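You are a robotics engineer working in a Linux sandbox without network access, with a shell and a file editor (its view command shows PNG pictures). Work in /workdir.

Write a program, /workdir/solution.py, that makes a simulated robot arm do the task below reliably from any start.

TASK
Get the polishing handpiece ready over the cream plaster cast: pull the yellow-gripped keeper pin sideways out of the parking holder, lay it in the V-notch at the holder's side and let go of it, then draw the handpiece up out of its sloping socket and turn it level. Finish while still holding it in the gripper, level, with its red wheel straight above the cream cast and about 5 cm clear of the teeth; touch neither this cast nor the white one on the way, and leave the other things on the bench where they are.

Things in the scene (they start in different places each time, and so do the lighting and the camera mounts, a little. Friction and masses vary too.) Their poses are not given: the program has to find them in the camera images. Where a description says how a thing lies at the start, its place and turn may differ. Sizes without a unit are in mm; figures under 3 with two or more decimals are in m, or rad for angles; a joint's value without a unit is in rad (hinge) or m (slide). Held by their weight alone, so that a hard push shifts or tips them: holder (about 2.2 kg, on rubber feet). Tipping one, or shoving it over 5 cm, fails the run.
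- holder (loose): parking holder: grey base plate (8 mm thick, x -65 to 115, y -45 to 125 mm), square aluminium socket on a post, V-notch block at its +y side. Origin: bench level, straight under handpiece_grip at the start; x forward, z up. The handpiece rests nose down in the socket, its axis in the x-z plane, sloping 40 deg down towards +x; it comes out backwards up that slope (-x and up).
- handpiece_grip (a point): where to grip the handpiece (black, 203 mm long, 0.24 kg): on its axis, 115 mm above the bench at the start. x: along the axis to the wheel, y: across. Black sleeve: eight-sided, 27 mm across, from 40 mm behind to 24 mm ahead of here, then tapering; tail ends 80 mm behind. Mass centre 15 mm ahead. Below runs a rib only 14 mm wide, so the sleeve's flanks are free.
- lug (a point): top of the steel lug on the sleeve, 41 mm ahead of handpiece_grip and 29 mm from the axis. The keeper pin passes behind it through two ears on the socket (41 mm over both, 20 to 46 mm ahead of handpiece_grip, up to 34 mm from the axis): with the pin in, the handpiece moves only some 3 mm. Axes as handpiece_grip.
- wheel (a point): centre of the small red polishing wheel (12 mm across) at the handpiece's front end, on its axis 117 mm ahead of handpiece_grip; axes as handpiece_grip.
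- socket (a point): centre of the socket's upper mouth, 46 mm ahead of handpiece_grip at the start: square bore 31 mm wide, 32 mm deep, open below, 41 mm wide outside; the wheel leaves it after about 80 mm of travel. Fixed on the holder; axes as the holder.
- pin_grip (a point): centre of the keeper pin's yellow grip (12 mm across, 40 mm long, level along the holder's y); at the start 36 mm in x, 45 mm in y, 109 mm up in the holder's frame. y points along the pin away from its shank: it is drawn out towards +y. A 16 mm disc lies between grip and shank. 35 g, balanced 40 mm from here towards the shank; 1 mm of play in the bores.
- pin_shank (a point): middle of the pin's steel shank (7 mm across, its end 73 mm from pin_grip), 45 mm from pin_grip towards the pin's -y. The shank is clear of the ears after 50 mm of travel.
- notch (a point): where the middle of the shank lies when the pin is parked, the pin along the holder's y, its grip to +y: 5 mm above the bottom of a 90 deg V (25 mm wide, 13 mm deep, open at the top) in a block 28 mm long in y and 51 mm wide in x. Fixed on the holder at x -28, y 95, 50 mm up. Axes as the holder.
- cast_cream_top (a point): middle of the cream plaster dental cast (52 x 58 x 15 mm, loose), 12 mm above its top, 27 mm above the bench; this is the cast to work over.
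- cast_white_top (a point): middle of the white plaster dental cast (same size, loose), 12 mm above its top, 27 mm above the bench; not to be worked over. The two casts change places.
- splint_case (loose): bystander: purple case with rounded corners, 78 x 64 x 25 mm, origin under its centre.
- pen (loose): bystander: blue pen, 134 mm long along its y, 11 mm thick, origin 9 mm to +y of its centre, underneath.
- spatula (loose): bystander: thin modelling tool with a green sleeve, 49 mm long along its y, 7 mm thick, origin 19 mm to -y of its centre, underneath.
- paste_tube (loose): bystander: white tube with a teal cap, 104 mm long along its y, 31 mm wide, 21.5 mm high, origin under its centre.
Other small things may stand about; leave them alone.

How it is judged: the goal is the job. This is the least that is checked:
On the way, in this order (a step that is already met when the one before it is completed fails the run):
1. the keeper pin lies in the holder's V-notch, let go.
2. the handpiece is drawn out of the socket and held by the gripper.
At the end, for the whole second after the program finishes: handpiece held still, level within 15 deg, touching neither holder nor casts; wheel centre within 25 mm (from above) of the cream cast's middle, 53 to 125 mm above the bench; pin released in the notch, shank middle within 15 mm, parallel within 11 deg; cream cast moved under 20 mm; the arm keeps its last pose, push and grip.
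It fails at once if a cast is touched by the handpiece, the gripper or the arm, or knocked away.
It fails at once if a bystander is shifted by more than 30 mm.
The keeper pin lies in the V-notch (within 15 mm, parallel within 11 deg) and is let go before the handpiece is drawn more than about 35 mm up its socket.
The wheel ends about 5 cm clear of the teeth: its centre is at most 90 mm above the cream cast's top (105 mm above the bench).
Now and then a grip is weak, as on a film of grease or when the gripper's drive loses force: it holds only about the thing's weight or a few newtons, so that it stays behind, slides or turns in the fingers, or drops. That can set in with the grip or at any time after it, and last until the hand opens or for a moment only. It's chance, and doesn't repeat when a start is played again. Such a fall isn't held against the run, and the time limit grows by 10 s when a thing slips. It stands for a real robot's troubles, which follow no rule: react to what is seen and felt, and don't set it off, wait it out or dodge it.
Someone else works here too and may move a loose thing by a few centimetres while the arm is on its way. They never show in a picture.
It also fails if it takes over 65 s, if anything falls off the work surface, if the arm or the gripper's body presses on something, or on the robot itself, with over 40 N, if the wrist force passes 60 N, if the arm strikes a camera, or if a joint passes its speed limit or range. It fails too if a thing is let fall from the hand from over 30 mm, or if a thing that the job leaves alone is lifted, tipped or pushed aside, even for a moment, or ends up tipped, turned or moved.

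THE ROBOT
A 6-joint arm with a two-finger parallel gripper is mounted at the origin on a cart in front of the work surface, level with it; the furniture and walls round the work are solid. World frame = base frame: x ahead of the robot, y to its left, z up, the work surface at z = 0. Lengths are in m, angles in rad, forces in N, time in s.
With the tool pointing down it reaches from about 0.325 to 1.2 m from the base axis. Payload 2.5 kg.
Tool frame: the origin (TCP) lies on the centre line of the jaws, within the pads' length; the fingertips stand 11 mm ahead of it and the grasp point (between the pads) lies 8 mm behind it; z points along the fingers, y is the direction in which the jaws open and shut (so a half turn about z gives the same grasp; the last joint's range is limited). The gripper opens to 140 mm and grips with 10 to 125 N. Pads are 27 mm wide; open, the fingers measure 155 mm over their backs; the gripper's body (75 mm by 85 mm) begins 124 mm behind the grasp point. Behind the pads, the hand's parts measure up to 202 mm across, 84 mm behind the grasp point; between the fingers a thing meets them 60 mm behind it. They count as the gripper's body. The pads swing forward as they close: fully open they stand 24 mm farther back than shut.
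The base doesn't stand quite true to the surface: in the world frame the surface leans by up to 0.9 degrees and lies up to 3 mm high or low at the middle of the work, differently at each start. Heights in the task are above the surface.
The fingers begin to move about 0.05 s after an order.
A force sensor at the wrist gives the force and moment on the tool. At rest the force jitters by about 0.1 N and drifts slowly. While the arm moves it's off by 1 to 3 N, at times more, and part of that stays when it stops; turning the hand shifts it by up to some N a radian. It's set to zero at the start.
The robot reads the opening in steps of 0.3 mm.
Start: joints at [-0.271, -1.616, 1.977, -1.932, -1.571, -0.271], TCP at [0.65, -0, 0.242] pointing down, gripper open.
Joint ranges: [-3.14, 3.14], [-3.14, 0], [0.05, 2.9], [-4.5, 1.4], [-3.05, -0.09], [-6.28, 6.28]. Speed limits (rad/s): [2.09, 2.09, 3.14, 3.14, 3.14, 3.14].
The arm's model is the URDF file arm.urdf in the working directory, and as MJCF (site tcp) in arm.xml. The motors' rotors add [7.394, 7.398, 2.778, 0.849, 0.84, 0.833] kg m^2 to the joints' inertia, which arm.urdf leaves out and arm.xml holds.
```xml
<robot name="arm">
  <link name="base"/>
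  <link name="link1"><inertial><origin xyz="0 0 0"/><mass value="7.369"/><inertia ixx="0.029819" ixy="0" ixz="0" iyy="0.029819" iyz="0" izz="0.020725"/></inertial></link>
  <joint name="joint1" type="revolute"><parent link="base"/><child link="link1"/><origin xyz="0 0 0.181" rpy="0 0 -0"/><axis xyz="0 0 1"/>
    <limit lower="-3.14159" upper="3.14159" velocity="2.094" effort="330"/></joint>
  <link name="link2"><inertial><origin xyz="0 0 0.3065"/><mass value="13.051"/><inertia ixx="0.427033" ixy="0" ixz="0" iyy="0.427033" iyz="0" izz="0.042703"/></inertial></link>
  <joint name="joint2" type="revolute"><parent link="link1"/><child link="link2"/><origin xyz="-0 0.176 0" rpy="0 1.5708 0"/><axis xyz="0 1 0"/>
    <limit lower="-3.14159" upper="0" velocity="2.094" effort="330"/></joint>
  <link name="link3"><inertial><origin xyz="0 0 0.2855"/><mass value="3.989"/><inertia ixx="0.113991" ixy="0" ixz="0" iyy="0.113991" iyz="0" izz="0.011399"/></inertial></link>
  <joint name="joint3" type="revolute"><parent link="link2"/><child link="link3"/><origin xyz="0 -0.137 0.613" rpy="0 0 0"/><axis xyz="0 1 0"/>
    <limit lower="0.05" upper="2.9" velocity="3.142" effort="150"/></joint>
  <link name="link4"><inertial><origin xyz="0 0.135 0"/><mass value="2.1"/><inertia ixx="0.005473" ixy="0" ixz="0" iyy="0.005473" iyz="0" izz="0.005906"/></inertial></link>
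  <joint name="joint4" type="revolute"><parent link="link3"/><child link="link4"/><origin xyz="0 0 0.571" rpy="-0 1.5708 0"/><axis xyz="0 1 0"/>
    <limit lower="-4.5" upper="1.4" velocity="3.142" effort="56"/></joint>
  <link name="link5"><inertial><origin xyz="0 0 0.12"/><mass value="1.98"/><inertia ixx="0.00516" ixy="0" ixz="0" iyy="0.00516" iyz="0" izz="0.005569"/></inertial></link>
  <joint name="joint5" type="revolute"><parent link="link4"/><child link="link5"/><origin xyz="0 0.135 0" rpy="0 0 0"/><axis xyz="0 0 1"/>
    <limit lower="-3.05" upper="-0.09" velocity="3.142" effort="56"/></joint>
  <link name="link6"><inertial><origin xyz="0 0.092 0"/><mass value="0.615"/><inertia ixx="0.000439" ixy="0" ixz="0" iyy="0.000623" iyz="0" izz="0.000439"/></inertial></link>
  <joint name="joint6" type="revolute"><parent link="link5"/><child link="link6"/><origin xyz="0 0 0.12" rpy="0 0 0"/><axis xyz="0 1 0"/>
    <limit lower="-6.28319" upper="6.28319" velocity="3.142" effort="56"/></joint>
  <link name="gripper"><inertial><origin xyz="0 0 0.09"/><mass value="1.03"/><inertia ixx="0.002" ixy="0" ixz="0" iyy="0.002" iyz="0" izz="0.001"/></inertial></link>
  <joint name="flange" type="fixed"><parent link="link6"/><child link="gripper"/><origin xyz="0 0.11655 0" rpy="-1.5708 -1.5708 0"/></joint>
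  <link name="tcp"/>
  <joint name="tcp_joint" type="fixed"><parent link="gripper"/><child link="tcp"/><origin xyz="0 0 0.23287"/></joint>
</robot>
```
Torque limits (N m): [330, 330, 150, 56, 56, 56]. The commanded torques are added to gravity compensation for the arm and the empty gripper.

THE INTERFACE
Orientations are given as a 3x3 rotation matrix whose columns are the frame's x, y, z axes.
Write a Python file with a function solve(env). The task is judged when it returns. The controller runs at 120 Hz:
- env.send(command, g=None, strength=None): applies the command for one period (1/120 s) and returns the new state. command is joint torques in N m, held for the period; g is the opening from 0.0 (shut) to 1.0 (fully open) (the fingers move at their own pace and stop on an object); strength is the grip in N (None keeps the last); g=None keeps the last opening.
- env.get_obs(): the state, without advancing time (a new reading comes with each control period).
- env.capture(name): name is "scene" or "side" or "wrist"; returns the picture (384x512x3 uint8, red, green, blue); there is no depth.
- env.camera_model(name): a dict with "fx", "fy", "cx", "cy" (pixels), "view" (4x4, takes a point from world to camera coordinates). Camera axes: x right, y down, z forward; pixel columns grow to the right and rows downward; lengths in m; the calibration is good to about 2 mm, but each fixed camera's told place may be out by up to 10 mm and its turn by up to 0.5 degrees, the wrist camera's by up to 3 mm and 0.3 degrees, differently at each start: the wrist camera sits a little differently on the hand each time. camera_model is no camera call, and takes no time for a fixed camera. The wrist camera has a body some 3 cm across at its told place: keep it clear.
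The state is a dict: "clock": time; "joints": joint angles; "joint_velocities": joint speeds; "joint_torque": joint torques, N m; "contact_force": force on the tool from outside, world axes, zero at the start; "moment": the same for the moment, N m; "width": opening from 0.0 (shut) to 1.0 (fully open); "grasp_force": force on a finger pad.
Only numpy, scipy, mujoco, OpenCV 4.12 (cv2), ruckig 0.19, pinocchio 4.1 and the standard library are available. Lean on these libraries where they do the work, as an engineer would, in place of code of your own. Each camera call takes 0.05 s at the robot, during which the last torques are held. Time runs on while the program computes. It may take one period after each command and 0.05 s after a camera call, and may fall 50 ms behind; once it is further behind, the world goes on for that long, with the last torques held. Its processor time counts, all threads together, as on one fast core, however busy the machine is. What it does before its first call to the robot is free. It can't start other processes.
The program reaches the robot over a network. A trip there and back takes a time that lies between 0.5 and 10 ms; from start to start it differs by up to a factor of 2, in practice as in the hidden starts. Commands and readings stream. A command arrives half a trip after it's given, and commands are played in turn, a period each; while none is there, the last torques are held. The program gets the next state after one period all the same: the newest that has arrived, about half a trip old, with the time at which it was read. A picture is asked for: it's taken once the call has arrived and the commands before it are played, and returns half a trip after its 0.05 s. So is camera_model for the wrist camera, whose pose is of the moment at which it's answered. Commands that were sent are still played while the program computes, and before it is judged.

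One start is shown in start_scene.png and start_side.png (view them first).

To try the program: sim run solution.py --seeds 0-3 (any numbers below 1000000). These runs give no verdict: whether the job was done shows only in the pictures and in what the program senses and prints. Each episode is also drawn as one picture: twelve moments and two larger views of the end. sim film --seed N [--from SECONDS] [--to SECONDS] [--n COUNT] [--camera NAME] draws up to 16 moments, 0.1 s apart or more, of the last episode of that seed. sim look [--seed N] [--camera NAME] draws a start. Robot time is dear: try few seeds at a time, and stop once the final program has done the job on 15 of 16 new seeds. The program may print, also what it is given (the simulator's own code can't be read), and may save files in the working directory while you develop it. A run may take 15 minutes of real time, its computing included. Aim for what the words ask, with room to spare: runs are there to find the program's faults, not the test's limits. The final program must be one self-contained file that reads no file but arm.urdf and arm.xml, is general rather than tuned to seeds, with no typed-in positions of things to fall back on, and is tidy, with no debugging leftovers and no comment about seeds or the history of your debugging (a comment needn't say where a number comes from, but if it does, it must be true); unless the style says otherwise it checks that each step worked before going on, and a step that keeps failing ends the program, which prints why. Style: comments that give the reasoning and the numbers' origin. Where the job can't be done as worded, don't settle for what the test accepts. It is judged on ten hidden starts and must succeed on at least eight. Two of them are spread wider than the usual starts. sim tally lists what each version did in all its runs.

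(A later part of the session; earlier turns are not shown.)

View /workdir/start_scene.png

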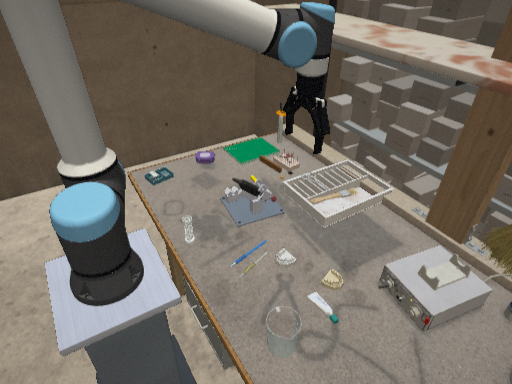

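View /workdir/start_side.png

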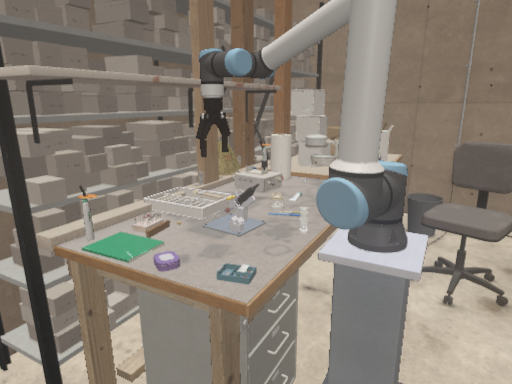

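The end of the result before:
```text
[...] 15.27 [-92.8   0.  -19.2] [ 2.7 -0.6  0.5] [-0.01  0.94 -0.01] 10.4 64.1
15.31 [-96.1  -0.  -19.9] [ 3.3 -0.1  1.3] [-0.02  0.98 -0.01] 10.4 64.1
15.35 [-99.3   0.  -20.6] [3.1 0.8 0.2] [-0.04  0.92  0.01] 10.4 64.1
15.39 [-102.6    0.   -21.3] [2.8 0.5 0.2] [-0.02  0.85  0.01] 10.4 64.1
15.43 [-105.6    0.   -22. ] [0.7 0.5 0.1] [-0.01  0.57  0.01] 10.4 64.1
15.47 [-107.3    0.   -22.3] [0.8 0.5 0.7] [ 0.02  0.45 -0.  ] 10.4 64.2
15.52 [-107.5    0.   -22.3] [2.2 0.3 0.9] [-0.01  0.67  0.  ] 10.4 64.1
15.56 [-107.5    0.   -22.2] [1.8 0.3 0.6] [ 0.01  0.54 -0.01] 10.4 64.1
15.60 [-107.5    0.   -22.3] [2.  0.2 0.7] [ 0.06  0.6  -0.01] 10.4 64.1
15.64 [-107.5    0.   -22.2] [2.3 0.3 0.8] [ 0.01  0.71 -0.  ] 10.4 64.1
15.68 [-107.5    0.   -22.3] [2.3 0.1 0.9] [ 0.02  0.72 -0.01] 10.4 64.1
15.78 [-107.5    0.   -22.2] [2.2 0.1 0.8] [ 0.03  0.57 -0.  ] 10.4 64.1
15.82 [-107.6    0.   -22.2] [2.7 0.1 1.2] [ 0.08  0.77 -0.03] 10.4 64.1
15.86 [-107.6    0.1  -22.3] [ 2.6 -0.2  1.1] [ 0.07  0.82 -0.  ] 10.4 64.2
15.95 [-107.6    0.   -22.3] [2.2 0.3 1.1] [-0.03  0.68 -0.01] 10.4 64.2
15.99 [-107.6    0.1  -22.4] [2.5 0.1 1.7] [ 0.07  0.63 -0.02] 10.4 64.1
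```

```bash
cd /workdir; cat > solution.py <<'E'
"""Park the keeper pin, draw the polishing handpiece and hold it level over the cream cast.

The scene camera says roughly where things are; the wrist camera measures them. The holder's
pose comes from the screw heads in the corners of its plate, and is measured again before each
contact because someone may move it. A grip is watched through the pad force and the jaw gap,
and checked in the wrist picture. A thing that slips is put back or laid down, found again and
gripped anew.

Units are m, rad, N and s. Numbers marked (task) are from the task's description, those marked
(measured) from wrist pictures and sensor logs.
"""
import itertools

import cv2
import mujoco
import numpy as np
import ruckig
from scipy.optimize import least_squares
from scipy.spatial.transform import Rotation

cv2.setNumThreads(1)  # the time of all threads is charged, so more of them gain nothing

DT = 1 / 120
X, Y, Z = np.eye(3)
STROKE = 0.140  # jaw gap when fully open (task)

# The holder and what rests in it, in the holder's frame (task).
SLOPE = np.radians(40)
AXIS = np.array([np.cos(SLOPE), 0, -np.sin(SLOPE)])  # along the handpiece, towards its wheel
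SLEEVE = np.array([0, 0, 0.115])
WHEEL_AHEAD = 0.117
WHEEL = SLEEVE + WHEEL_AHEAD * AXIS
PIN_HOME = np.array([0.036, 0.045, 0.109])  # centre of the yellow grip
PIN_PARKED = np.array([-0.028, 0.095 + 0.045, 0.050])  # the notch, plus shank middle to grip
PIN_FREE_Y = PIN_HOME[1] + 0.050 + 0.012  # clear of the ears after 50 mm; 12 mm to spare
PIN_GRIP_LENGTH, PIN_REACH = 0.040, 0.073  # the yellow part; from its centre to the shank's end
# Screw heads, 9 mm across, sit 10 mm in from the plate's edges (measured).
SCREWS = np.array([[x, y, 0.009] for x in (-0.055, 0.105) for y in (-0.035, 0.115)])
SCREW_SIZE = 0.009

CAST_TOP = 0.015  # (task)
WHEEL_HEIGHT = CAST_TOP + 0.050 + 0.008  # teeth, the clearance asked for, about the wheel's radius
SAFE_HEIGHT = 0.21  # the fingertips then clear the parked handpiece's tail, 0.17 up
CARRY_HEIGHT = 0.18  # a handpiece that swings nose down (0.123 long) still clears the casts
LEAN = np.radians(20)  # tilt of the fingers towards the wheel: brings it into the wrist picture
PIN_FORCE, HANDPIECE_FORCE = 25.0, 60.0
PIVOT_FORCE = 10.0  # the lightest grip (task): a held thing can turn in it when it touches down
CELL = 0.002  # grid of the top-down maps made from pictures
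ATTEMPTS = 5


class Failure(Exception):
    """The job cannot be finished."""


class Retry(Exception):
    """A step went wrong. The hand is empty, so the step can start again from a fresh look."""


# ---------------------------------------------------------------- geometry

def unit(v):
    return v / np.linalg.norm(v)


def flat(v):
    return v * [1, 1, 0]


def turn(rotvec):
    return Rotation.from_rotvec(rotvec).as_matrix()


def compass(count):
    return [np.array([np.cos(a), np.sin(a), 0]) for a in np.arange(count) * 2 * np.pi / count]


def hand_frame(ahead, lean=0.0):
    """Hand astride a rod from above, camera on the `ahead` side, fingers leaning that way."""
    x = unit(ahead)
    y = unit(np.cross(x, Z))
    return np.column_stack([x, y, np.cross(x, y)]) @ turn(lean * Y)


def crowding(p, R):
    """How far a pose is too close to the arm's base: the tool reaches in to 0.325 (task), and
    the wrist is 0.35 behind the TCP (arm.xml). The margin keeps the hand over the open bench."""
    def radius(point):
        return np.hypot(point[..., 0], point[..., 1])
    return np.maximum(0, np.maximum(0.41 - radius(p), 0.36 - radius(p - 0.35 * R[:, 2])))


# ---------------------------------------------------------------- motion

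class Arm:
    """Computed-torque control along straight lines, with force guards and some give."""

    BANDWIDTH = 22.0  # rad/s: tracks to about 1 mrad (measured), well damped despite the delay

    def __init__(self, env):
        self.env = env
        self.model = mujoco.MjModel.from_xml_path("arm.xml")
        self.model.opt.gravity[:] = 0  # the robot compensates gravity itself
        self.data = mujoco.MjData(self.model)
        self.mass = np.zeros((6, 6))
        self.state = env.get_obs()
        self.q, self.v = np.array(self.state["joints"]), np.zeros(6)
        self.p, self.R = self.forward(self.q)  # the commanded pose
        self.bias = np.zeros(6)  # integral torque, which takes up the payload
        self.force = np.zeros(3)  # smoothed wrist force
        self.opening, self.strength = 1.0, PIN_FORCE
        self.gripped_gap = 0.0

    @property
    def gap(self):
        return self.state["width"] * STROKE

    def lost(self):
        """The jaws have closed further: the part that was gripped has left the pads."""
        return self.gap < self.gripped_gap - 0.005

    def slipping(self):
        """A sound grip reads its set force; a weak one under a third of it (measured)."""
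        return self.lost() or self.state["grasp_force"] < 0.6 * self.strength

    def forward(self, q):
        self.data.qpos[:] = q
        mujoco.mj_kinematics(self.model, self.data)
        return self.data.site_xpos[0].copy(), self.data.site_xmat[0].reshape(3, 3).copy()

    def inverse(self, p, R):
        """Two Newton steps suffice, as the pose is only one period on from the last."""
        q, jac = self.q + self.v * DT, np.zeros((6, 6))
        for _ in range(2):
            at, facing = self.forward(q)
            mujoco.mj_comPos(self.model, self.data)
            mujoco.mj_jacSite(self.model, self.data, jac[:3], jac[3:], 0)
            q = q + np.linalg.solve(jac, np.r_[p - at, 0.5 * np.cross(facing.T, R.T).sum(0)])
        return q

    def send(self, torque):
        self.state = self.env.send(torque, self.opening, self.strength)
        self.force += 0.25 * (self.state["contact_force"] - self.force)

    def track(self, p, R, integrate=True):
        """One period. The reading is about a period old, so it is held against the last set point."""
        q = self.inverse(p, R)
        low, high = self.model.jnt_range.T
        if np.any(q < low + 0.02) or np.any(q > high - 0.02):
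            raise Failure("the pose needed is outside the joints' range")
        v = (q - self.q) / DT
        self.data.qpos[:], self.data.qvel[:] = q, v
        mujoco.mj_forward(self.model, self.data)
        mujoco.mj_fullM(self.model, self.data, self.mass)
        w, error = self.BANDWIDTH, self.q - self.state["joints"]
        if integrate:
            self.bias += self.mass @ error * 0.2 * w ** 3 * DT
        wanted = np.clip((v - self.v) / DT, -15, 15)
        wanted += w * w * error + 1.7 * w * (self.v - self.state["joint_velocities"])
        self.p, self.R, self.q, self.v = p, R, q, v
        self.send(self.mass @ wanted + self.data.qfrc_bias + self.bias)

    def hold(self, seconds):
        for _ in range(round(seconds / DT)):
            self.track(self.p, self.R)

    def give_way(self, zero, axes, deadband):
        """This period's step away from a push along `axes`: 1.2 mm/s per N, slow beside the servo."""
        push = np.array(axes) @ (self.force - zero)
        push -= np.clip(push, -deadband, deadband)
        return np.clip(0.0012 * push, -0.02, 0.02) @ np.array(axes) * DT

    def move(self, p, R=None, speed=0.45, limit=None, soft=(), until=None):
        """Straight move; False if it was cut short by a resisting force over `limit`, or by
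        `until`. The hand gives way along the `soft` axes. Forces count from the start of the
        move, because the sensor's zero shifts by some 8 N per radian of turn (measured)."""
        if limit:
            self.hold(0.08)  # let the last move's inertial force die away
        p0, R0, zero = self.p, self.R, self.force.copy()
        shift = p - p0
        spin = np.zeros(3) if R is None else Rotation.from_matrix(R @ R0.T).as_rotvec()
        length, angle = max(np.linalg.norm(shift), 1e-4), max(np.linalg.norm(spin), 1e-4)
        otg, now, out = ruckig.Ruckig(1, DT), ruckig.InputParameter(1), ruckig.OutputParameter(1)
        now.current_position, now.target_position = [0.0], [1.0]
        now.max_velocity = [min(speed / length, 1.5 / angle)]  # joints stay near 60 % of their limit
        now.max_acceleration = [min(1.5 / length, 5.0 / angle)]
        now.max_jerk = [12 * now.max_acceleration[0]]
        offset, arrived, result = np.zeros(3), True, ruckig.Result.Working
        while result == ruckig.Result.Working:
            result = otg.update(now, out)
            out.pass_to_input(now)
            s = out.new_position[0]
            if soft:
                offset += self.give_way(zero, soft, 2.0)  # the reading is 1 to 3 N off in motion
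            self.track(p0 + s * shift + offset, turn(s * spin) @ R0, integrate=not soft)
            blocked = limit and (zero - self.force) @ shift / length > limit
            if arrived and (blocked or (until and until())):
                arrived = False
                now.control_interface = ruckig.ControlInterface.Velocity  # brake hard
                now.max_acceleration = [2 * now.max_acceleration[0]]
                now.max_jerk = [6 * now.max_jerk[0]]
        return arrived

    def travel(self, p, R):
        """Go to a high pose, rising clear of the holder first."""
        if self.p[2] < SAFE_HEIGHT - 0.02:
            self.move(flat(self.p) + SAFE_HEIGHT * Z)
        self.move(p, R)

    def set_gap(self, gap):
        self.opening = gap / STROKE

    def close(self, strength):
        """Close until the jaws rest, letting the hand centre itself on the thing."""
        self.hold(0.05)
        zero, gaps = self.force.copy(), []
        self.opening, self.strength = 0.0, strength
        while len(gaps) < 30 or (gaps[-20] - gaps[-1] > 0.0005 and len(gaps) < 240):
            self.track(self.p + self.give_way(zero, [self.R[:, 1]], 0.5), self.R, integrate=False)
            gaps.append(self.gap)
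        self.gripped_gap = self.gap

    def let_go(self, gap):
        """Open, and back off along the fingers."""
        self.set_gap(gap)
        self.hold(0.4)  # the jaws start after 0.05 s and move at 0.25 m/s (measured)
        self.move(self.p - 0.08 * self.R[:, 2])

    def picture(self, name):
        """A picture at rest, and the hand's pose in it. The last torque stays on during the call
        and the image work, so it is the steady part alone, without the feedback's noise."""
        self.hold(0.15)
        self.send(self.bias)
        pose = self.forward(self.state["joints"])
        return self.env.capture(name), pose


# ---------------------------------------------------------------- pictures

class View:
    """A picture with its camera: lens = (fx, fy, cx, cy), centre and axes in the world."""

    def __init__(self, image, lens, centre, R):
        self.image, self.lens, self.centre, self.R = image, lens, centre, R

    def project(self, points):
        local = (points - self.centre) @ self.R
        return local[..., :2] / local[..., 2:] * self.lens[:2] + self.lens[2:]

    def ray(self, pixel):
        """Direction of a pixel, scaled to unit depth."""
        return self.R @ np.r_[(pixel - self.lens[2:]) / self.lens[:2], 1]

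    def on_plane(self, pixel, point, normal=Z):
        ray = self.ray(pixel)
        return self.centre + ray * ((point - self.centre) @ normal) / (ray @ normal)

    def scale(self, point):
        """Pixels per metre at a point."""
        return self.lens[0] / ((point - self.centre) @ self.R[:, 2])

    def sample(self, points):
        pixels = self.project(points).astype(np.float32)
        return cv2.remap(self.image, pixels, None, cv2.INTER_LINEAR).astype(np.float32)

    def top_down(self, middle, reach):
        """Map of the level plane through `middle` (rows along y) and the place of each cell.
        Colours are ratios to the bench's, the commonest, which takes out the lighting."""
        steps = np.arange(-reach, reach, CELL)
        places = middle + np.stack(np.broadcast_arrays(steps[None], steps[:, None], 0), -1)
        colours = self.sample(places)
        some = colours[::3, ::3]
        bench = np.median(some[some.min(2) > 50], 0)  # not the black fingers, nor what is unseen
        return cv2.GaussianBlur(colours, (0, 0), 1.5) / bench + 0.01, places


def told_camera(env, name):
    model = env.camera_model(name)
    pose = np.linalg.inv(model["view"])
    return np.array([model[k] for k in ("fx", "fy", "cx", "cy")]), pose[:3, 3], pose[:3, :3]


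def triangulate(views, pixels):
    cameras = [np.c_[v.R.T, -v.R.T @ v.centre] for v in views]
    rays = [(u - v.lens[2:]) / v.lens[:2] for v, u in zip(views, pixels)]
    point = cv2.triangulatePoints(*cameras, *rays).ravel()
    return point[:3] / point[3]


class Blob:
    """A patch of pixels, with the sides of the rectangle that has the same second moments."""

    def __init__(self, pixels):
        self.pixels, self.area, self.centre = pixels, len(pixels), pixels.mean(0)
        spread, axes = np.linalg.eigh(np.cov(pixels.T))
        self.width, self.length = np.sqrt(12 * np.maximum(spread, 1e-3))
        self.along = axes[:, 1]


def blobs(mask, smallest, largest=np.inf):
    """The patches of a mask within a range of areas, the largest first."""
    count, labels, stats, _ = cv2.connectedComponentsWithStats(mask.astype(np.uint8))
    found = []
    for k in range(1, count):
        x, y, w, h, area = stats[k]
        if smallest <= area <= largest:
            rows, columns = np.nonzero(labels[y:y + h, x:x + w] == k)
            found.append(Blob(np.column_stack([columns + x, rows + y]).astype(float)))
    return sorted(found, key=lambda b: -b.area)


def morph(mask, operation, size):
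    return cv2.morphologyEx(mask.astype(np.uint8), operation, np.ones((size, size), np.uint8))


def yellow_blobs(view, smallest=100):
    """The pin's grip has hue 25 and nearly full saturation (measured); brass and cream are paler."""
    hsv = cv2.cvtColor(view.image, cv2.COLOR_RGB2HSV)
    return blobs(cv2.inRange(hsv, (20, 160, 70), (34, 255, 255)), smallest)


def red_blobs(view, smallest=40):
    """The wheel's red is 1.9 to 2.5 times its green and blue; the bench's is 1.2 (measured)."""
    r, g, b = cv2.split(cv2.GaussianBlur(view.image.astype(np.float32), (3, 3), 0.6))
    return blobs((r > 1.5 * g) & (r > 1.5 * b) & (r > 35) & (g < 1.3 * b + 3), smallest)


def screw_pixels(view, height):
    """Even dark discs on an even ground. The plate's shade varies, so the contrast is weighed
    against the local unevenness: screws score 8 or more, the bench's grain under 3 (measured)."""
    size = SCREW_SIZE * view.lens[0] / (view.centre[2] - height)
    grey = np.log(cv2.cvtColor(view.image, cv2.COLOR_RGB2GRAY).astype(np.float32) + 10)
    half = int(0.9 * size) + 1
    offsets = np.stack(np.meshgrid(*[np.arange(-half, half + 1)] * 2), -1)
    radius = np.linalg.norm(offsets, axis=-1) / size

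    def mean_and_variance(zone):
        kernel = (zone / zone.sum()).astype(np.float32)
        mean = cv2.filter2D(grey, -1, kernel)
        return mean, np.maximum(cv2.filter2D(grey * grey, -1, kernel) - mean * mean, 0)

    head, head_variance = mean_and_variance(radius < 0.35)
    ring, ring_variance = mean_and_variance((radius > 0.65) & (radius < 0.88))
    score = (ring - head) / np.sqrt(head_variance + ring_variance + 1e-4)
    peaks = (score > 3.0) & (score == cv2.dilate(score, np.ones((half, half))))
    peaks = np.argwhere(peaks[half:-half, half:-half]) + half
    found = []
    for row, column in sorted(peaks, key=lambda at: -score[tuple(at)])[:10]:
        patch = grey[row - half:row + half + 1, column - half:column + half + 1]
        dark = (ring[row, column] - patch) / (ring[row, column] - head[row, column])
        weight = np.clip(2 * dark - 0.5, 0, 1) * (radius < 0.75)
        found.append([column, row] + np.tensordot(weight, offsets, 2) / weight.sum())
    return found


def shank_contrast(view, grip, towards, start):
    """How clearly a 7 mm rod stands out from both its sides, from `start` to the shank's end.
    Averaging along the rod takes out the bench's grain."""
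    across = unit(np.cross(towards, grip - view.centre))
    along, aside = np.linspace(start, PIN_REACH - 0.003, 30), np.linspace(-0.007, 0.007, 29)
    profile = np.median(view.sample(grip + along[:, None, None] * towards + aside[:, None] * across), 0)
    left, right = (np.linalg.norm(profile - profile[k], axis=1) for k in (0, -1))
    return np.minimum(left, right).max()


def pin_ends(view):
    """Pixels of the two ends of the yellow grip, the left one first; None if it is not seen."""
    for grip in yellow_blobs(view)[:1]:
        half = grip.along * np.copysign(grip.length / 2, grip.along[0])
        return grip.centre - half, grip.centre + half
    return None


def handpiece_ends(view):
    """Pixels of the wheel and of the middle of the black body that points at it, or None."""
    per_metre = view.scale(flat(view.centre))
    grey = cv2.cvtColor(view.image, cv2.COLOR_RGB2GRAY)
    grey_bench = np.median(grey[:200])
    dark = (grey < 0.6 * grey_bench) & (np.ptp(view.image, axis=2) < 25)
    dark[210:] = False  # the fingers, also black, begin at this row (measured)
    dark = morph(morph(dark, cv2.MORPH_OPEN, 5), cv2.MORPH_CLOSE, 9)  # bridges the steel collar
    for body, wheel in itertools.product(blobs(dark, 0.0012 * per_metre ** 2), red_blobs(view)):
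        reach = wheel.centre - body.centre
        distance = np.linalg.norm(reach)
        if (body.length > 2 * body.width and 0.06 < distance / per_metre < 0.2
                and abs(reach @ body.along) > 0.97 * distance):
            return wheel.centre, body.centre
    return None


def cream_mask(colours, yellowness=1.07, brightness=1.0):
    """Cream plaster is 1.2 to 1.4 times as bright as the bench, and its green to blue 1.10 to 1.16
    times the bench's (measured). White plaster is bluer than the bench."""
    _, g, b = cv2.split(colours)
    return (g > brightness) & (g > yellowness * b) & (g < 1.4 * b)


def cream_cast(view, near, reach):
    """The cast-sized (52 x 58 mm), roundish cream patch nearest to `near`, or None."""
    colours, places = view.top_down(flat(near) + 0.8 * CAST_TOP * Z, reach)
    for thresholds in ((1.07, 1.0), (1.04, 1.1), (1.10, 0.9)):
        mask = morph(morph(cream_mask(colours, *thresholds), cv2.MORPH_CLOSE, 5), cv2.MORPH_OPEN, 5)
        found = [places[0, 0] + CELL * np.r_[c.centre, 0]
                 for c in blobs(mask, 0.0012 / CELL ** 2, 0.004 / CELL ** 2)
                 if c.length < 1.5 * c.width and c.area > 0.7 * c.width * c.length]
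        if found:
            return min(found, key=lambda place: np.linalg.norm(place - near))
    return None


def half_hidden_cast(view, near):
    """The cast's middle from the outline of what shows on both sides of the handpiece, or None."""
    colours, places = view.top_down(near, 0.15)
    close_by = np.linalg.norm(places - near, axis=2) < 0.06
    cells = cv2.findNonZero(morph(cream_mask(colours) & close_by, cv2.MORPH_OPEN, 3))
    outline = None if cells is None else cv2.moments(cv2.convexHull(cells))
    if outline is None or outline["m00"] < 0.0012 / CELL ** 2:
        return None
    return places[0, 0] + CELL * np.array([outline["m10"], outline["m01"], 0]) / outline["m00"]


def free_strip(view, near, behind, ahead, lean):
    """A reachable place near `near`, and a heading, with bare bench from `behind` to `ahead`."""
    colours, places = view.top_down(flat(near), 0.5)
    r, g, b = cv2.split(np.log(colours))
    bare = (abs(r - g) < 0.06) & (abs(g - b) < 0.08) & (g > -0.45) & (g < 0.2)  # shadows pass
    room = cv2.distanceTransform(bare.astype(np.uint8), cv2.DIST_L2, 3) * CELL
    _, labels = cv2.connectedComponents((room > 0.01).astype(np.uint8))
    room[labels != 1 + np.bincount(labels.ravel())[1:].argmax()] = 0  # the floor looks like bench too
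    spots = places[::6, ::6].reshape(-1, 3)
    spots = spots[np.linalg.norm(spots - flat(near), axis=1) < 0.32]
    options = []
    for heading in compass(16):
        strip = spots[:, None] + np.linspace(-behind, ahead, 12)[:, None] * heading
        cells = np.clip(np.rint((strip - places[0, 0]) / CELL).astype(int), 0, len(room) - 1)
        clearance = np.minimum(room[cells[..., 1], cells[..., 0]].min(1), 0.06)
        score = clearance - 0.05 * np.linalg.norm(spots - flat(near), axis=1)
        score -= crowding(spots, hand_frame(heading, lean))
        options.append((score.max(), spots[score.argmax()], heading))
    return max(options, key=lambda option: option[0])[1:]


# ---------------------------------------------------------------- holder and camera estimate

class Survey:
    """Iterated Kalman estimate of the holder's pose together with the wrist camera's errors.

    The state is the holder's place (3), tilt (2) and yaw, then the camera's shift (3), turn (3)
    and relative focal error. Turning the hand between pictures tells the two apart.
    """

    # Standard deviations at the start, about two thirds of the task's bounds where it gives them.
    SPREAD = np.array([0.1, 0.1, 0.003, 0.008, 0.008, 0.5] + [0.002] * 3 + [0.004] * 3 + [0.005])
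    SLIDE = [0, 1, 5]  # the entries that change when the holder is pushed over the bench

    def __init__(self, arm):
        self.arm = arm
        self.lens, centre, R = told_camera(arm.env, "wrist")
        p, hand = arm.forward(arm.state["joints"])
        self.mount = hand.T @ (centre - p), hand.T @ R
        self.x, self.covariance = np.zeros(13), np.diag(self.SPREAD ** 2)
        self.known = False
        self.scene_shift = np.zeros(3)

    @staticmethod
    def holder(x):
        return x[:3], turn([x[3], x[4], 0]) @ turn(x[5] * Z)

    def world(self, point):
        origin, R = self.holder(self.x)
        return origin + R @ point

    def local(self, points):
        origin, R = self.holder(self.x)
        return (points - origin) @ R

    def direction(self, v):
        return self.holder(self.x)[1] @ v

    def view(self, image, pose, x=None):
        x = self.x if x is None else x
        p, hand = pose
        lens = self.lens * [1 + x[12], 1 + x[12], 1, 1]
        return View(image, lens, p + hand @ (self.mount[0] + x[6:9]), hand @ turn(x[9:12]) @ self.mount[1])

    def look(self):
        return self.view(*self.arm.picture("wrist"))

    def look_fixed(self, name="scene"):
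        lens, centre, R = told_camera(self.arm.env, name)
        return View(self.arm.picture(name)[0], lens, centre + self.scene_shift * (name == "scene"), R)

    def match(self, view, pixels):
        """Try every pair of dark discs as a pair of screws (places are complex numbers here).
        The pattern is symmetric: the wheel settles that at first, the last pose afterwards."""
        seen = np.array([complex(*view.on_plane(u, (self.x[2] + SCREWS[0, 2]) * Z)[:2]) for u in pixels])
        wheels = [complex(*view.on_plane(b.centre, (self.x[2] + WHEEL[2]) * Z)[:2]) for b in red_blobs(view)]
        model = SCREWS[:, 0] + 1j * SCREWS[:, 1]
        best, best_score = None, 0
        for (a, b), (i, j) in itertools.product(itertools.combinations(seen, 2),
                                                itertools.permutations(range(4), 2)):
            facing = (b - a) / (model[j] - model[i])
            if abs(abs(facing) - 1) > 0.035:  # the plate's two spacings differ by 6.5 %
                continue
            origin = a - facing * model[i]
            yaw = self.x[5] + np.angle(facing * np.exp(-1j * self.x[5]))
            miss = abs((origin + facing * model)[:, None] - seen)
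            pairs = [(k, pixels[row.argmin()]) for k, row in enumerate(miss) if row.min() < 0.005]
            wheel = any(abs(origin + facing * WHEEL[0] - w) < 0.012 for w in wheels)
            moved = abs(origin - complex(*self.x[:2])) / 0.1 + abs(yaw - self.x[5]) / 2
            plausible = moved < 1 if self.known else wheel
            score = len(pairs) + wheel - moved * self.known
            if plausible and score > best_score:
                best, best_score = (origin, yaw, pairs), score
        return best

    def update(self):
        """Take a wrist picture and refine the estimate. Returns it, and whether it showed the holder."""
        image, pose = self.arm.picture("wrist")
        view = self.view(image, pose)
        pixels = screw_pixels(view, self.x[2])
        # One screw just where it was is enough to say that the holder has not moved.
        expected = view.project(np.array([self.world(screw) for screw in SCREWS]))
        still = self.known and any(np.linalg.norm(expected - u, axis=1).min() < 3 for u in pixels)
        found = self.match(view, pixels)
        if found is None:
            return view, still
        origin, yaw, pairs = found
        screws, pixels = SCREWS[[k for k, _ in pairs]], np.array([u for _, u in pairs])
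        start = self.x.copy()
        start[self.SLIDE] = origin.real, origin.imag, yaw
        prior = self.x if self.known else start

        def residuals(x, weight):
            at, R = self.holder(x)
            miss = self.view(image, pose, x).project(at + screws @ R.T) - pixels
            return np.r_[miss.ravel() / 0.3, weight @ (x - prior)]  # screws fit to 0.3 px (measured)

        # First take the holder to have crept by 0.3 mm at most; if that does not fit, it was moved.
        for slack in (0.003,) if still else (0.003, 1.0):
            covariance = self.covariance.copy()
            covariance[self.SLIDE, self.SLIDE] += (slack * self.SPREAD[self.SLIDE]) ** 2
            fit = least_squares(residuals, start, args=(np.linalg.inv(np.linalg.cholesky(covariance)),),
                                method="lm", x_scale=self.SPREAD, xtol=1e-4, ftol=1e-4)
            if fit.cost < 10:  # half of chi-square, with at most 8 degrees of freedom
                self.x, self.covariance, self.known = fit.x, np.linalg.inv(fit.jac.T @ fit.jac), True
                return self.view(image, pose), True
        return view, still


# ---------------------------------------------------------------- the job

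class Job:
    def __init__(self, env):
        self.arm = Arm(env)
        self.survey = Survey(self.arm)
        self.cast = None
        self.last_held = None  # where a thing last was in the hand: a search for it starts there
        # The handpiece as it is held: tool-frame places of the gripped point of its axis and of
        # the wheel, and the wheel's diameter as the wrist camera sees it.
        self.pivot = self.wheel = self.wheel_size = None

    def say(self, text):
        print(f"{self.arm.state['clock']:5.1f} s  {text}")

    def run(self):
        self.find_holder()
        for _ in range(ATTEMPTS):
            view = self.park_pin()  # looked at every time, as a falling handpiece can unseat it
            try:
                self.find_cast()
                self.take_handpiece(view)
                self.present()
                return
            except Retry as why:
                self.say(f"handpiece: {why}")
        raise Failure(f"the handpiece was not brought over the cast in {ATTEMPTS} attempts")

    # ---- finding things

    def look_over(self, point, ahead, height=0.25):
        """Put `point` in the upper half of the wrist picture, which the open fingers leave free."""
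        self.arm.set_gap(STROKE)
        ahead = unit(flat(ahead))
        p = flat(point) - 0.045 * ahead + height * Z
        self.arm.travel(p + unit(flat(p)) * max(0, 0.35 - np.linalg.norm(flat(p))), hand_frame(ahead))

    def find_holder(self):
        """The yellow grip in a fixed camera says where to look for the holder."""
        survey = self.survey
        for name in ("scene", "side"):
            fixed = survey.look_fixed(name)
            for grip in yellow_blobs(fixed, 5)[:3]:
                rough = fixed.on_plane(grip.centre, PIN_HOME[2] * Z)
                if not (rough[0] > 0.3 and np.linalg.norm(rough) < 0.85):  # not on the bench, in reach
                    continue
                for aside in (0, 0.07, -0.07):  # another angle uncovers other screws
                    self.look_over(rough + aside * Y, X)
                    if survey.update()[1]:
                        if name == "scene":  # its told place is off; this much, unless the holder was moved
                            shift = flat(survey.world(PIN_HOME) - rough)
                            survey.scene_shift = shift * (np.linalg.norm(shift) < 0.025)
                        self.say(f"holder at {survey.x[:2].round(3)}, turned {np.degrees(survey.x[5]):.0f} deg")
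                        return
        raise Failure("the holder was not found")

    def overview(self, ahead):
        """A fresh picture of the whole holder, with its pose brought up to date."""
        survey = self.survey
        for aside in (0 * Y, 0.06 * Y, -0.06 * Y, 0.06 * X):
            self.look_over(survey.world(np.array([0.025, 0.06, 0]) + aside), ahead)
            view, seen = survey.update()
            if seen:
                return view
        raise Failure("the holder is no longer seen")

    def find_cast(self):
        self.cast = cream_cast(self.survey.look_fixed(), self.survey.world(-0.2 * Y), 0.55)
        # Should the scene camera miss it, the wrist camera scans the bench on both sides.
        for step in (-1, -2, 1):
            if self.cast is None:
                near = self.survey.world(WHEEL) + 0.28 * step * Y
                self.look_over(near, X, 0.35)
                self.cast = cream_cast(self.survey.look(), near, 0.3)
        if self.cast is None:
            raise Failure("the cream cast was not found")

    def locate(self, ends_in, name):
        """Two points on the axis of a thing that lies loose, and the pictures they came from.
        The thing is laid across the picture and seen from both sides, so its slope shows too."""
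        near = self.survey.world(PIN_HOME) if self.last_held is None else self.last_held
        for aside in (0 * X, 0.1 * X, -0.1 * X, 0.2 * Y, -0.2 * Y, 0.2 * X):
            self.look_over(near + aside, X, 0.32)
            view = self.survey.look()
            ends = ends_in(view)
            if ends is None:
                continue
            first, second = (view.on_plane(u, 0.02 * Z) for u in ends)
            middle, across = 0.3 * first + 0.7 * second, unit(np.cross(second - first, Z))
            across *= np.copysign(1, across @ self.arm.R[:, 0])
            views = []
            for step in (-0.04, 0.04):
                self.look_over(middle + step * across, across, 0.24)
                views.append(self.survey.look())
            ends = [ends_in(v) for v in views]
            if None not in ends:
                return [triangulate(views, pixels) for pixels in zip(*ends)], views
        raise Failure(f"the {name} was not found")

    # ---- steps shared by both things

    def approach(self, place, ahead, lean, gap):
        """Lower the open jaws round a point of the holder's frame, following if it is moved."""
        arm, survey = self.arm, self.survey
        arm.set_gap(gap)
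        for _ in range(3):
            R = hand_frame(survey.direction(ahead), lean)
            target = survey.world(place)
            arm.move(target - 0.07 * R[:, 2], R)
            if not survey.update()[1]:
                raise Retry("the holder is not where it was")
            if np.linalg.norm(survey.world(place) - target) < 0.008:
                break
        R = hand_frame(survey.direction(ahead), lean)
        arrived = arm.move(survey.world(place), R, speed=0.1, limit=8)
        view, _ = survey.update()
        if not arrived or np.linalg.norm(survey.world(place) - arm.p) > 0.004:
            arm.let_go(gap)
            raise Retry("the holder moved, or the fingers met something on the way in")
        return view

    def approach_loose(self, point, ahead, gap):
        """Lower the open jaws round a thing that lies loose, as far as what it lies on allows."""
        arm, R = self.arm, hand_frame(ahead)
        arm.set_gap(gap)
        arm.move(point - 0.17 * R[:, 2], R)
        arm.move(point - 0.04 * R[:, 2], speed=0.15, limit=8)
        if not arm.move(point, speed=0.03, limit=4):
            arm.move(arm.p - 0.003 * R[:, 2])  # the pads swing forward as they close
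        if np.linalg.norm(point - arm.p) > 0.011:  # the fingertips would not get past its axis
            arm.let_go(gap)
            raise Retry("something is in the fingers' way")

    def grip(self, strength, size, gap):
        """Close on a thing `size` across; the pads sink in by up to 3 mm (measured)."""
        self.arm.close(strength)
        self.last_held = self.arm.p
        if abs(self.arm.gap - (size - 0.001)) > 0.005:
            self.arm.let_go(gap)
            raise Retry("the jaws closed on the wrong width")

    def give_up_if_lost(self, gap):
        if self.arm.gap < 0.004:
            self.last_held = self.arm.p
            self.arm.let_go(gap)
            raise Retry("it fell")

    def lay_down(self, behind, ahead, droop, gap):
        """Lay a thing that has turned in the fingers on bare bench. Its front end, `droop` below
        the hand, touches first; the hand then swings back and down about that end."""
        arm = self.arm
        lean = max(0.0, np.arcsin(arm.R[2, 0]))
        spot, heading = free_strip(self.survey.look_fixed(), arm.p, behind, ahead, lean)
        spot = spot + self.survey.x[2] * Z
        above = spot + droop * heading
        height = max(arm.p[2], SAFE_HEIGHT)
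        for p, R in ((flat(arm.p) + height * Z, None), (flat(above) + height * Z, hand_frame(heading, lean))):
            arm.move(p, R, until=lambda: arm.gap < 0.004)
            self.give_up_if_lost(gap)
        arm.strength = PIVOT_FORCE
        floor = spot[2] + 0.019  # fingertips just off the bench
        if arm.move(above + (droop + 0.04) * Z, speed=0.15, limit=5):
            arm.move(flat(above) + max(floor, spot[2] + droop) * Z, speed=0.05, limit=4)
        top, radius = arm.p, arm.p[2] - floor
        for angle in np.radians([25, 55, 90]):
            arm.move(top - radius * (np.sin(angle) * heading + (1 - np.cos(angle)) * Z), speed=0.1, limit=15)
        self.last_held = arm.p
        arm.let_go(gap)

    # ---- the pin

    def pin_offset(self, view, place):
        """How far along the holder's y the pin lies from `place`; None unless it lies level on that line."""
        survey = self.survey
        point = survey.world(place)
        for grip in yellow_blobs(view)[:1]:
            ends = [survey.local(view.on_plane(grip.centre + s * grip.along * grip.length, point, survey.direction(Z)))
                    for s in (-0.5, 0.5)]
            span, miss = ends[1] - ends[0], (ends[0] + ends[1]) / 2 - place
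            # A pin that is tipped, or lies lower, looks shorter.
            if abs(miss[0]) < 0.004 and abs(span[0]) < 0.004 and abs(abs(span[1]) - PIN_GRIP_LENGTH) < 0.004:
                return miss[1]
        return None

    def park_pin(self):
        """Work until a picture shows the pin in the notch, and return that picture."""
        survey, ahead = self.survey, X
        for attempt in range(ATTEMPTS + 1):
            view = self.overview(survey.direction(ahead))
            offset = self.pin_offset(view, PIN_PARKED)
            # Further in, the disc rides up on the block; further out, the pin nearly tips off it.
            if offset is not None and -0.007 < offset < 0.007:
                self.say(f"pin lies in the notch, {offset * 1000:+.0f} mm along it")
                return view
            if attempt < ATTEMPTS:
                try:
                    self.place_pin(*self.take_pin(view))
                    ahead = X  # the heading for the handpiece
                except Retry as why:
                    self.say(f"pin: {why}")
                    ahead = -Y
        raise Failure(f"the pin was not parked in {ATTEMPTS} attempts")

    def pin_front(self, view, depth):
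        """Tool x of the yellow grip's shank end, for a pin `depth` beyond the TCP; None if unseen."""
        arm = self.arm
        for grip in yellow_blobs(view)[:1]:
            top = grip.pixels[grip.pixels[:, 1] <= np.percentile(grip.pixels[:, 1], 3)].mean(0)
            front = (view.on_plane(top, arm.p + depth * arm.R[:, 2], arm.R[:, 2]) - arm.p) @ arm.R
            if abs(front[1]) < 0.008:
                return front[0]
        return None

    def take_pin(self, view):
        """Grip the pin, camera on its shank side, and bring it clear. Returns the grip's centre in
        the tool frame, and where its front end was seen then."""
        arm, survey, gap = self.arm, self.survey, 0.04
        offset = self.pin_offset(view, PIN_HOME)
        if offset is not None and -0.005 < offset < 0.02:
            # Pads 2 mm outboard leave more room beside the ears, and 4 mm deep keep a sagging pin.
            centre = PIN_HOME + max(offset, 0) * Y
            view = self.approach(centre + [0, 0.002, -0.004], -Y, 0, gap)
            centre = survey.world(centre)
        else:
            (a, b), views = self.locate(pin_ends, "pin")
            centre, gap = (a + b) / 2, 0.03
            shank = max((unit(b - a), unit(a - b)),
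                        key=lambda d: sum(shank_contrast(v, centre, d, 0.028) for v in views))
            self.say(f"pin lies loose at {centre.round(3)}, shank towards {shank.round(2)}")
            if abs(shank[2]) < 0.15:  # lying flat, within what two pictures can tell
                shank = flat(shank)
            self.approach_loose(centre, shank, gap)
            view = survey.look()
        held = (centre - arm.p) @ arm.R * [1, 0, 1]
        front = self.pin_front(view, held[2])
        if front is None or abs(front - held[0] - PIN_GRIP_LENGTH / 2) > 0.007:
            arm.let_go(gap)
            raise Retry("it is not between the jaws")
        self.grip(PIN_FORCE, 0.012, gap)
        at = survey.local(centre)
        if np.linalg.norm((at - PIN_HOME)[[0, 2]]) < 0.025 and at[1] < PIN_FREE_Y:
            self.pull_pin(PIN_FREE_Y - at[1], held, front)
        return held, front

    def pull_pin(self, distance, held, front):
        """Draw the pin out of the ears. If it stays behind, push it home, where it is safe to let go."""
        arm, survey = self.arm, self.survey
        start, out, soft = arm.p, survey.direction(Y), (survey.direction(X), Z)
        # 15 N is less than it takes to drag the holder: 2.2 kg on rubber.
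        arrived = arm.move(start + distance * out, speed=0.08, limit=15, soft=soft, until=arm.slipping)
        still_in = (arm.p - start) @ out < distance - 0.012
        if arrived:
            now = self.pin_front(survey.look(), held[2])
            still_in = now is not None and now - front > 0.008
        if still_in:
            if not arm.lost():
                arm.move(start, speed=0.05, limit=5, soft=soft)
            arm.let_go(0.04)
            raise Retry("it stayed in the ears")

    def place_pin(self, held, front):
        arm, survey, gap = self.arm, self.survey, 0.035

        def over_notch(height):
            R = hand_frame(survey.direction(-Y))
            return survey.world(PIN_PARKED + height * Z) - R @ held, R

        # From the ears it is a short hop, 85 mm up so that even a hanging pin clears the block.
        # From anywhere else the way leads over the top of the holder.
        path = [over_notch(0.085)]
        if abs(survey.local(arm.p)[2] - PIN_HOME[2]) > 0.03:
            path = [(flat(arm.p) + SAFE_HEIGHT * Z, None), over_notch(SAFE_HEIGHT - PIN_PARKED[2])] + path
        for pose in path:
            arm.move(*pose, until=arm.lost)
            self.give_up_if_lost(gap)
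        view, seen = survey.update()
        if not seen:  # the holder has been moved: find it again from where two screws show
            arm.move(survey.world(np.array([0.025, 0.09, 0.25])))
            view, seen = survey.update()
            if not seen:
                raise Failure("the holder is no longer seen")
        self.give_up_if_lost(gap)
        now = self.pin_front(view, held[2])
        slide = 1.0 if now is None else now - front
        held = held + slide * X
        contrast = shank_contrast(view, arm.p + arm.R @ held, arm.R[:, 0], 0.055)
        self.say(f"pin in hand: slid {slide * 1000:+.0f} mm, shank contrast {contrast:.0f}")
        # A pin that droops by over 35 degrees no longer shows its shank's end where it should be.
        if -0.006 < slide < 0.02 and contrast > 8:
            arm.move(*over_notch(0.05))
            arm.strength = PIVOT_FORCE  # the V then levels a pin that droops a little
            if arm.move(over_notch(0.01)[0], speed=0.08, limit=8):
                arm.move(over_notch(-0.001)[0], speed=0.025, limit=4)
            if arm.p[2] - over_notch(0)[0][2] < 0.008:
                self.last_held = arm.p
                arm.let_go(gap)
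                return
        self.lay_down(0.03, 0.11, 0.06, gap)
        raise Retry("it turned in the fingers and was laid down")

    # ---- the handpiece

    def see_wheel(self, view):
        """The wheel's blob, if the whole of it shows in the plane between the jaws."""
        arm = self.arm
        for wheel in red_blobs(view, 120):
            aside = (view.centre + 0.25 * view.ray(wheel.centre) - arm.p) @ arm.R[:, 1]
            if abs(aside) < 0.012 and wheel.pixels[:, 1].min() > 0:
                return wheel
        return None

    def learn_wheel(self, view, wheel_place, pivot, gap):
        """Check that the wheel is where the open jaws expect it, and note how large it looks."""
        arm, wheel = self.arm, self.see_wheel(view)
        if wheel is None or np.linalg.norm(wheel.centre - view.project(wheel_place)) > 0.007 * view.scale(wheel_place):
            arm.let_go(gap)
            raise Retry("it is not between the jaws")
        self.wheel_size = wheel.pixels[:, 0].std() / view.scale(wheel_place)
        self.pivot = (pivot - arm.p) @ arm.R
        self.wheel = self.wheel_in_hand(view)

    def wheel_in_hand(self, view):
        """The wheel in the tool frame, or None. However the handpiece turns between the pads, the
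        wheel's width lies across the picture, and so gives its distance."""
        wheel = self.see_wheel(view)
        if wheel is None:
            return None
        depth = view.lens[0] * self.wheel_size / wheel.pixels[:, 0].std()
        return (view.centre + depth * view.ray(wheel.centre) - self.arm.p) @ self.arm.R

    def lean(self):
        """The lean of the hand that makes the held handpiece level."""
        reach = self.wheel - self.pivot
        return np.arctan2(reach[2], reach[0])

    def take_handpiece(self, view):
        arm, survey, gap = self.arm, self.survey, 0.055
        home = survey.world(WHEEL)
        if any(np.linalg.norm(b.centre - view.project(home)) < 0.007 * view.scale(home) for b in red_blobs(view)):
            # The axis goes 5 mm behind the TCP, well onto the pads.
            fingers = hand_frame(AXIS, LEAN)[:, 2]
            view = self.approach(SLEEVE + 0.005 * fingers, AXIS, LEAN, gap)
            self.learn_wheel(view, survey.world(WHEEL), survey.world(SLEEVE), gap)
            self.grip(HANDPIECE_FORCE, 0.027, gap)
            self.draw_handpiece(gap)
        else:
            (wheel, body), _ = self.locate(handpiece_ends, "handpiece")
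            axis = unit(wheel - body)
            self.say(f"handpiece lies loose, wheel at {wheel.round(3)}, axis {axis.round(2)}")
            # No ears are in the way now: grip as near its mass centre as the sleeve's flats reach.
            pivot = wheel - (WHEEL_AHEAD - 0.010) * axis
            self.approach_loose(pivot, axis, 0.045)
            self.learn_wheel(survey.look(), wheel, pivot, 0.045)
            self.grip(HANDPIECE_FORCE, 0.027, 0.045)
            if not arm.move(arm.p + 0.02 * Z, speed=0.08, until=arm.slipping):
                arm.move(pivot, speed=0.03, limit=4)
                arm.let_go(0.045)
                raise Retry("the grip is weak")
            arm.move(flat(arm.p) + SAFE_HEIGHT * Z, until=arm.lost)
        self.say("handpiece is clear and held")

    def draw_handpiece(self, gap):
        """Draw it up the slope, looking after 15 mm that it comes along, and again once it is out.
        The wheel leaves the bore after 80 mm (task), and the ears after 100."""
        arm, survey = self.arm, self.survey
        start, out = arm.p, -survey.direction(AXIS)
        soft = (survey.direction(Y), survey.direction(np.cross(AXIS, Y)))
        for travel in (0.015, 0.11):
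            sound = arm.move(start + travel * out, speed=0.1, limit=15, soft=soft, until=arm.slipping)
            wheel = self.wheel_in_hand(survey.look()) if sound else None
            if wheel is None or abs(wheel[0] - self.wheel[0]) > 0.008 or arm.slipping():
                break
        else:
            # Up, nose up and a little forward, which keeps the wrist away from the arm's base.
            arm.move(arm.p + 0.04 * Z + 0.03 * survey.direction(X), hand_frame(survey.direction(X)), until=arm.lost)
            return
        self.give_up_if_lost(gap)
        # The socket is the best place to grip it anew. If the hand gets back to within 60 mm, or
        # has only the tail left, the nose is in the bore; otherwise it has caught on the mouth.
        arm.move(start, speed=0.06, limit=7, soft=soft)
        if (arm.p - start) @ out < 0.06 or arm.lost():
            arm.let_go(gap)
            raise Retry("it slipped and was put back in the socket")
        arm.move(start + 0.14 * out, speed=0.1, limit=15)
        self.lay_down_handpiece(None)

    def lay_down_handpiece(self, wheel):
        droop = 0.06 if wheel is None else np.clip(-(self.arm.R @ wheel)[2], 0, 0.13)
        self.lay_down(0.09, 0.17, droop, 0.05)
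        raise Retry("it slipped and was laid down")

    def check_handpiece(self):
        """Look at the held handpiece. A small shift in a grip that is sound is allowed for from
        here on; anything worse needs a new grip. Returns the picture."""
        self.give_up_if_lost(0.05)
        view = self.survey.look()
        wheel = self.wheel_in_hand(view)
        if wheel is None or self.arm.slipping():
            self.lay_down_handpiece(wheel)
        self.wheel = wheel
        # Beyond these the hand would have to lean too far, or the pads are leaving the sleeve.
        if not (-0.25 < self.lean() < LEAN + 0.25 and 0.095 < np.linalg.norm(wheel - self.pivot) < 0.14):
            self.lay_down_handpiece(wheel)
        return view

    def wheel_pose(self, place, heading):
        R = hand_frame(heading, self.lean())
        return place - R @ self.wheel, R

    def choose_heading(self):
        """The job leaves the heading free. Keep the hand between cast and holder, where only low
        things lie, but 55 mm from the holder's tall parts and the parked pin, and within reach."""
        survey = self.survey
        tall_low, tall_high = np.array([-0.06, -0.025]), np.array([0.08, 0.165])

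        def cost(heading):
            body = survey.local(self.cast - np.linspace(0.09, 0.21, 5)[:, None] * heading)[:, :2]
            room = np.linalg.norm(body - np.clip(body, tall_low, tall_high), axis=1).min()
            beyond = max(0, 0.15 - heading @ unit(flat(self.cast)))  # the hand farther out than the cast
            faults = max(0, 0.055 - room) + crowding(*self.wheel_pose(self.cast, heading)) + 0.1 * beyond
            return np.linalg.norm(body[-1]) + 50 * faults

        return min(compass(72), key=cost)

    def present(self):
        """Bring the wheel over the cast, and finish when one picture shows both where they belong."""
        arm, survey = self.arm, self.survey
        # The handpiece hides what is right under it, so the cast is measured from beside.
        for side in (1, -1, 1, -1):
            heading = self.choose_heading()
            beside = flat(self.cast) + side * 0.08 * np.cross(heading, Z) + CARRY_HEIGHT * Z
            arm.move(*self.wheel_pose(beside, heading), until=arm.lost)
            cast = cream_cast(self.check_handpiece(), self.cast, 0.2)
            if cast is None:
                continue
            if np.linalg.norm(cast - self.cast) > 0.02:
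                self.cast = cast
                heading = self.choose_heading()
            self.cast = cast
            goal = flat(cast) + (survey.x[2] + WHEEL_HEIGHT) * Z
            high = self.wheel_pose(flat(goal) + CARRY_HEIGHT * Z, heading)
            if (arm.move(*high, until=arm.slipping)
                    and arm.move(*self.wheel_pose(goal, heading), speed=0.2, limit=10, until=arm.slipping)):
                view = survey.look()
                wheel, cast = self.wheel_in_hand(view), half_hidden_cast(view, cast)
                arm.hold(0.05)
                if wheel is not None and cast is not None and not arm.slipping():
                    place = arm.p + arm.R @ wheel
                    off, height = np.linalg.norm(flat(place - cast)), place[2] - survey.x[2]
                    slope = np.degrees(np.arcsin(unit(arm.R @ (wheel - self.pivot))[2]))
                    self.say(f"wheel {off * 1000:.0f} mm from the cast's middle, {height * 1000:.0f} mm "
                             f"above the bench, handpiece {slope:+.0f} deg from level")
                    if off < 0.012 and abs(height - WHEEL_HEIGHT) < 0.010 and abs(slope) < 6:
                        return
                self.cast = self.cast if cast is None else cast
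            arm.move(flat(arm.p) + high[0][2] * Z)  # up at once, before the nose can sink onto the cast
        self.lay_down_handpiece(self.wheel)


def solve(env):
    job = Job(env)
    try:
        job.run()
        job.say("done")
    except Failure as why:
        job.say(f"stopped: {why}")
    job.arm.hold(0.1)
E
sim run dev/rec.py --seeds 1; python dev/sheet.py - 'range(0,24)'
```

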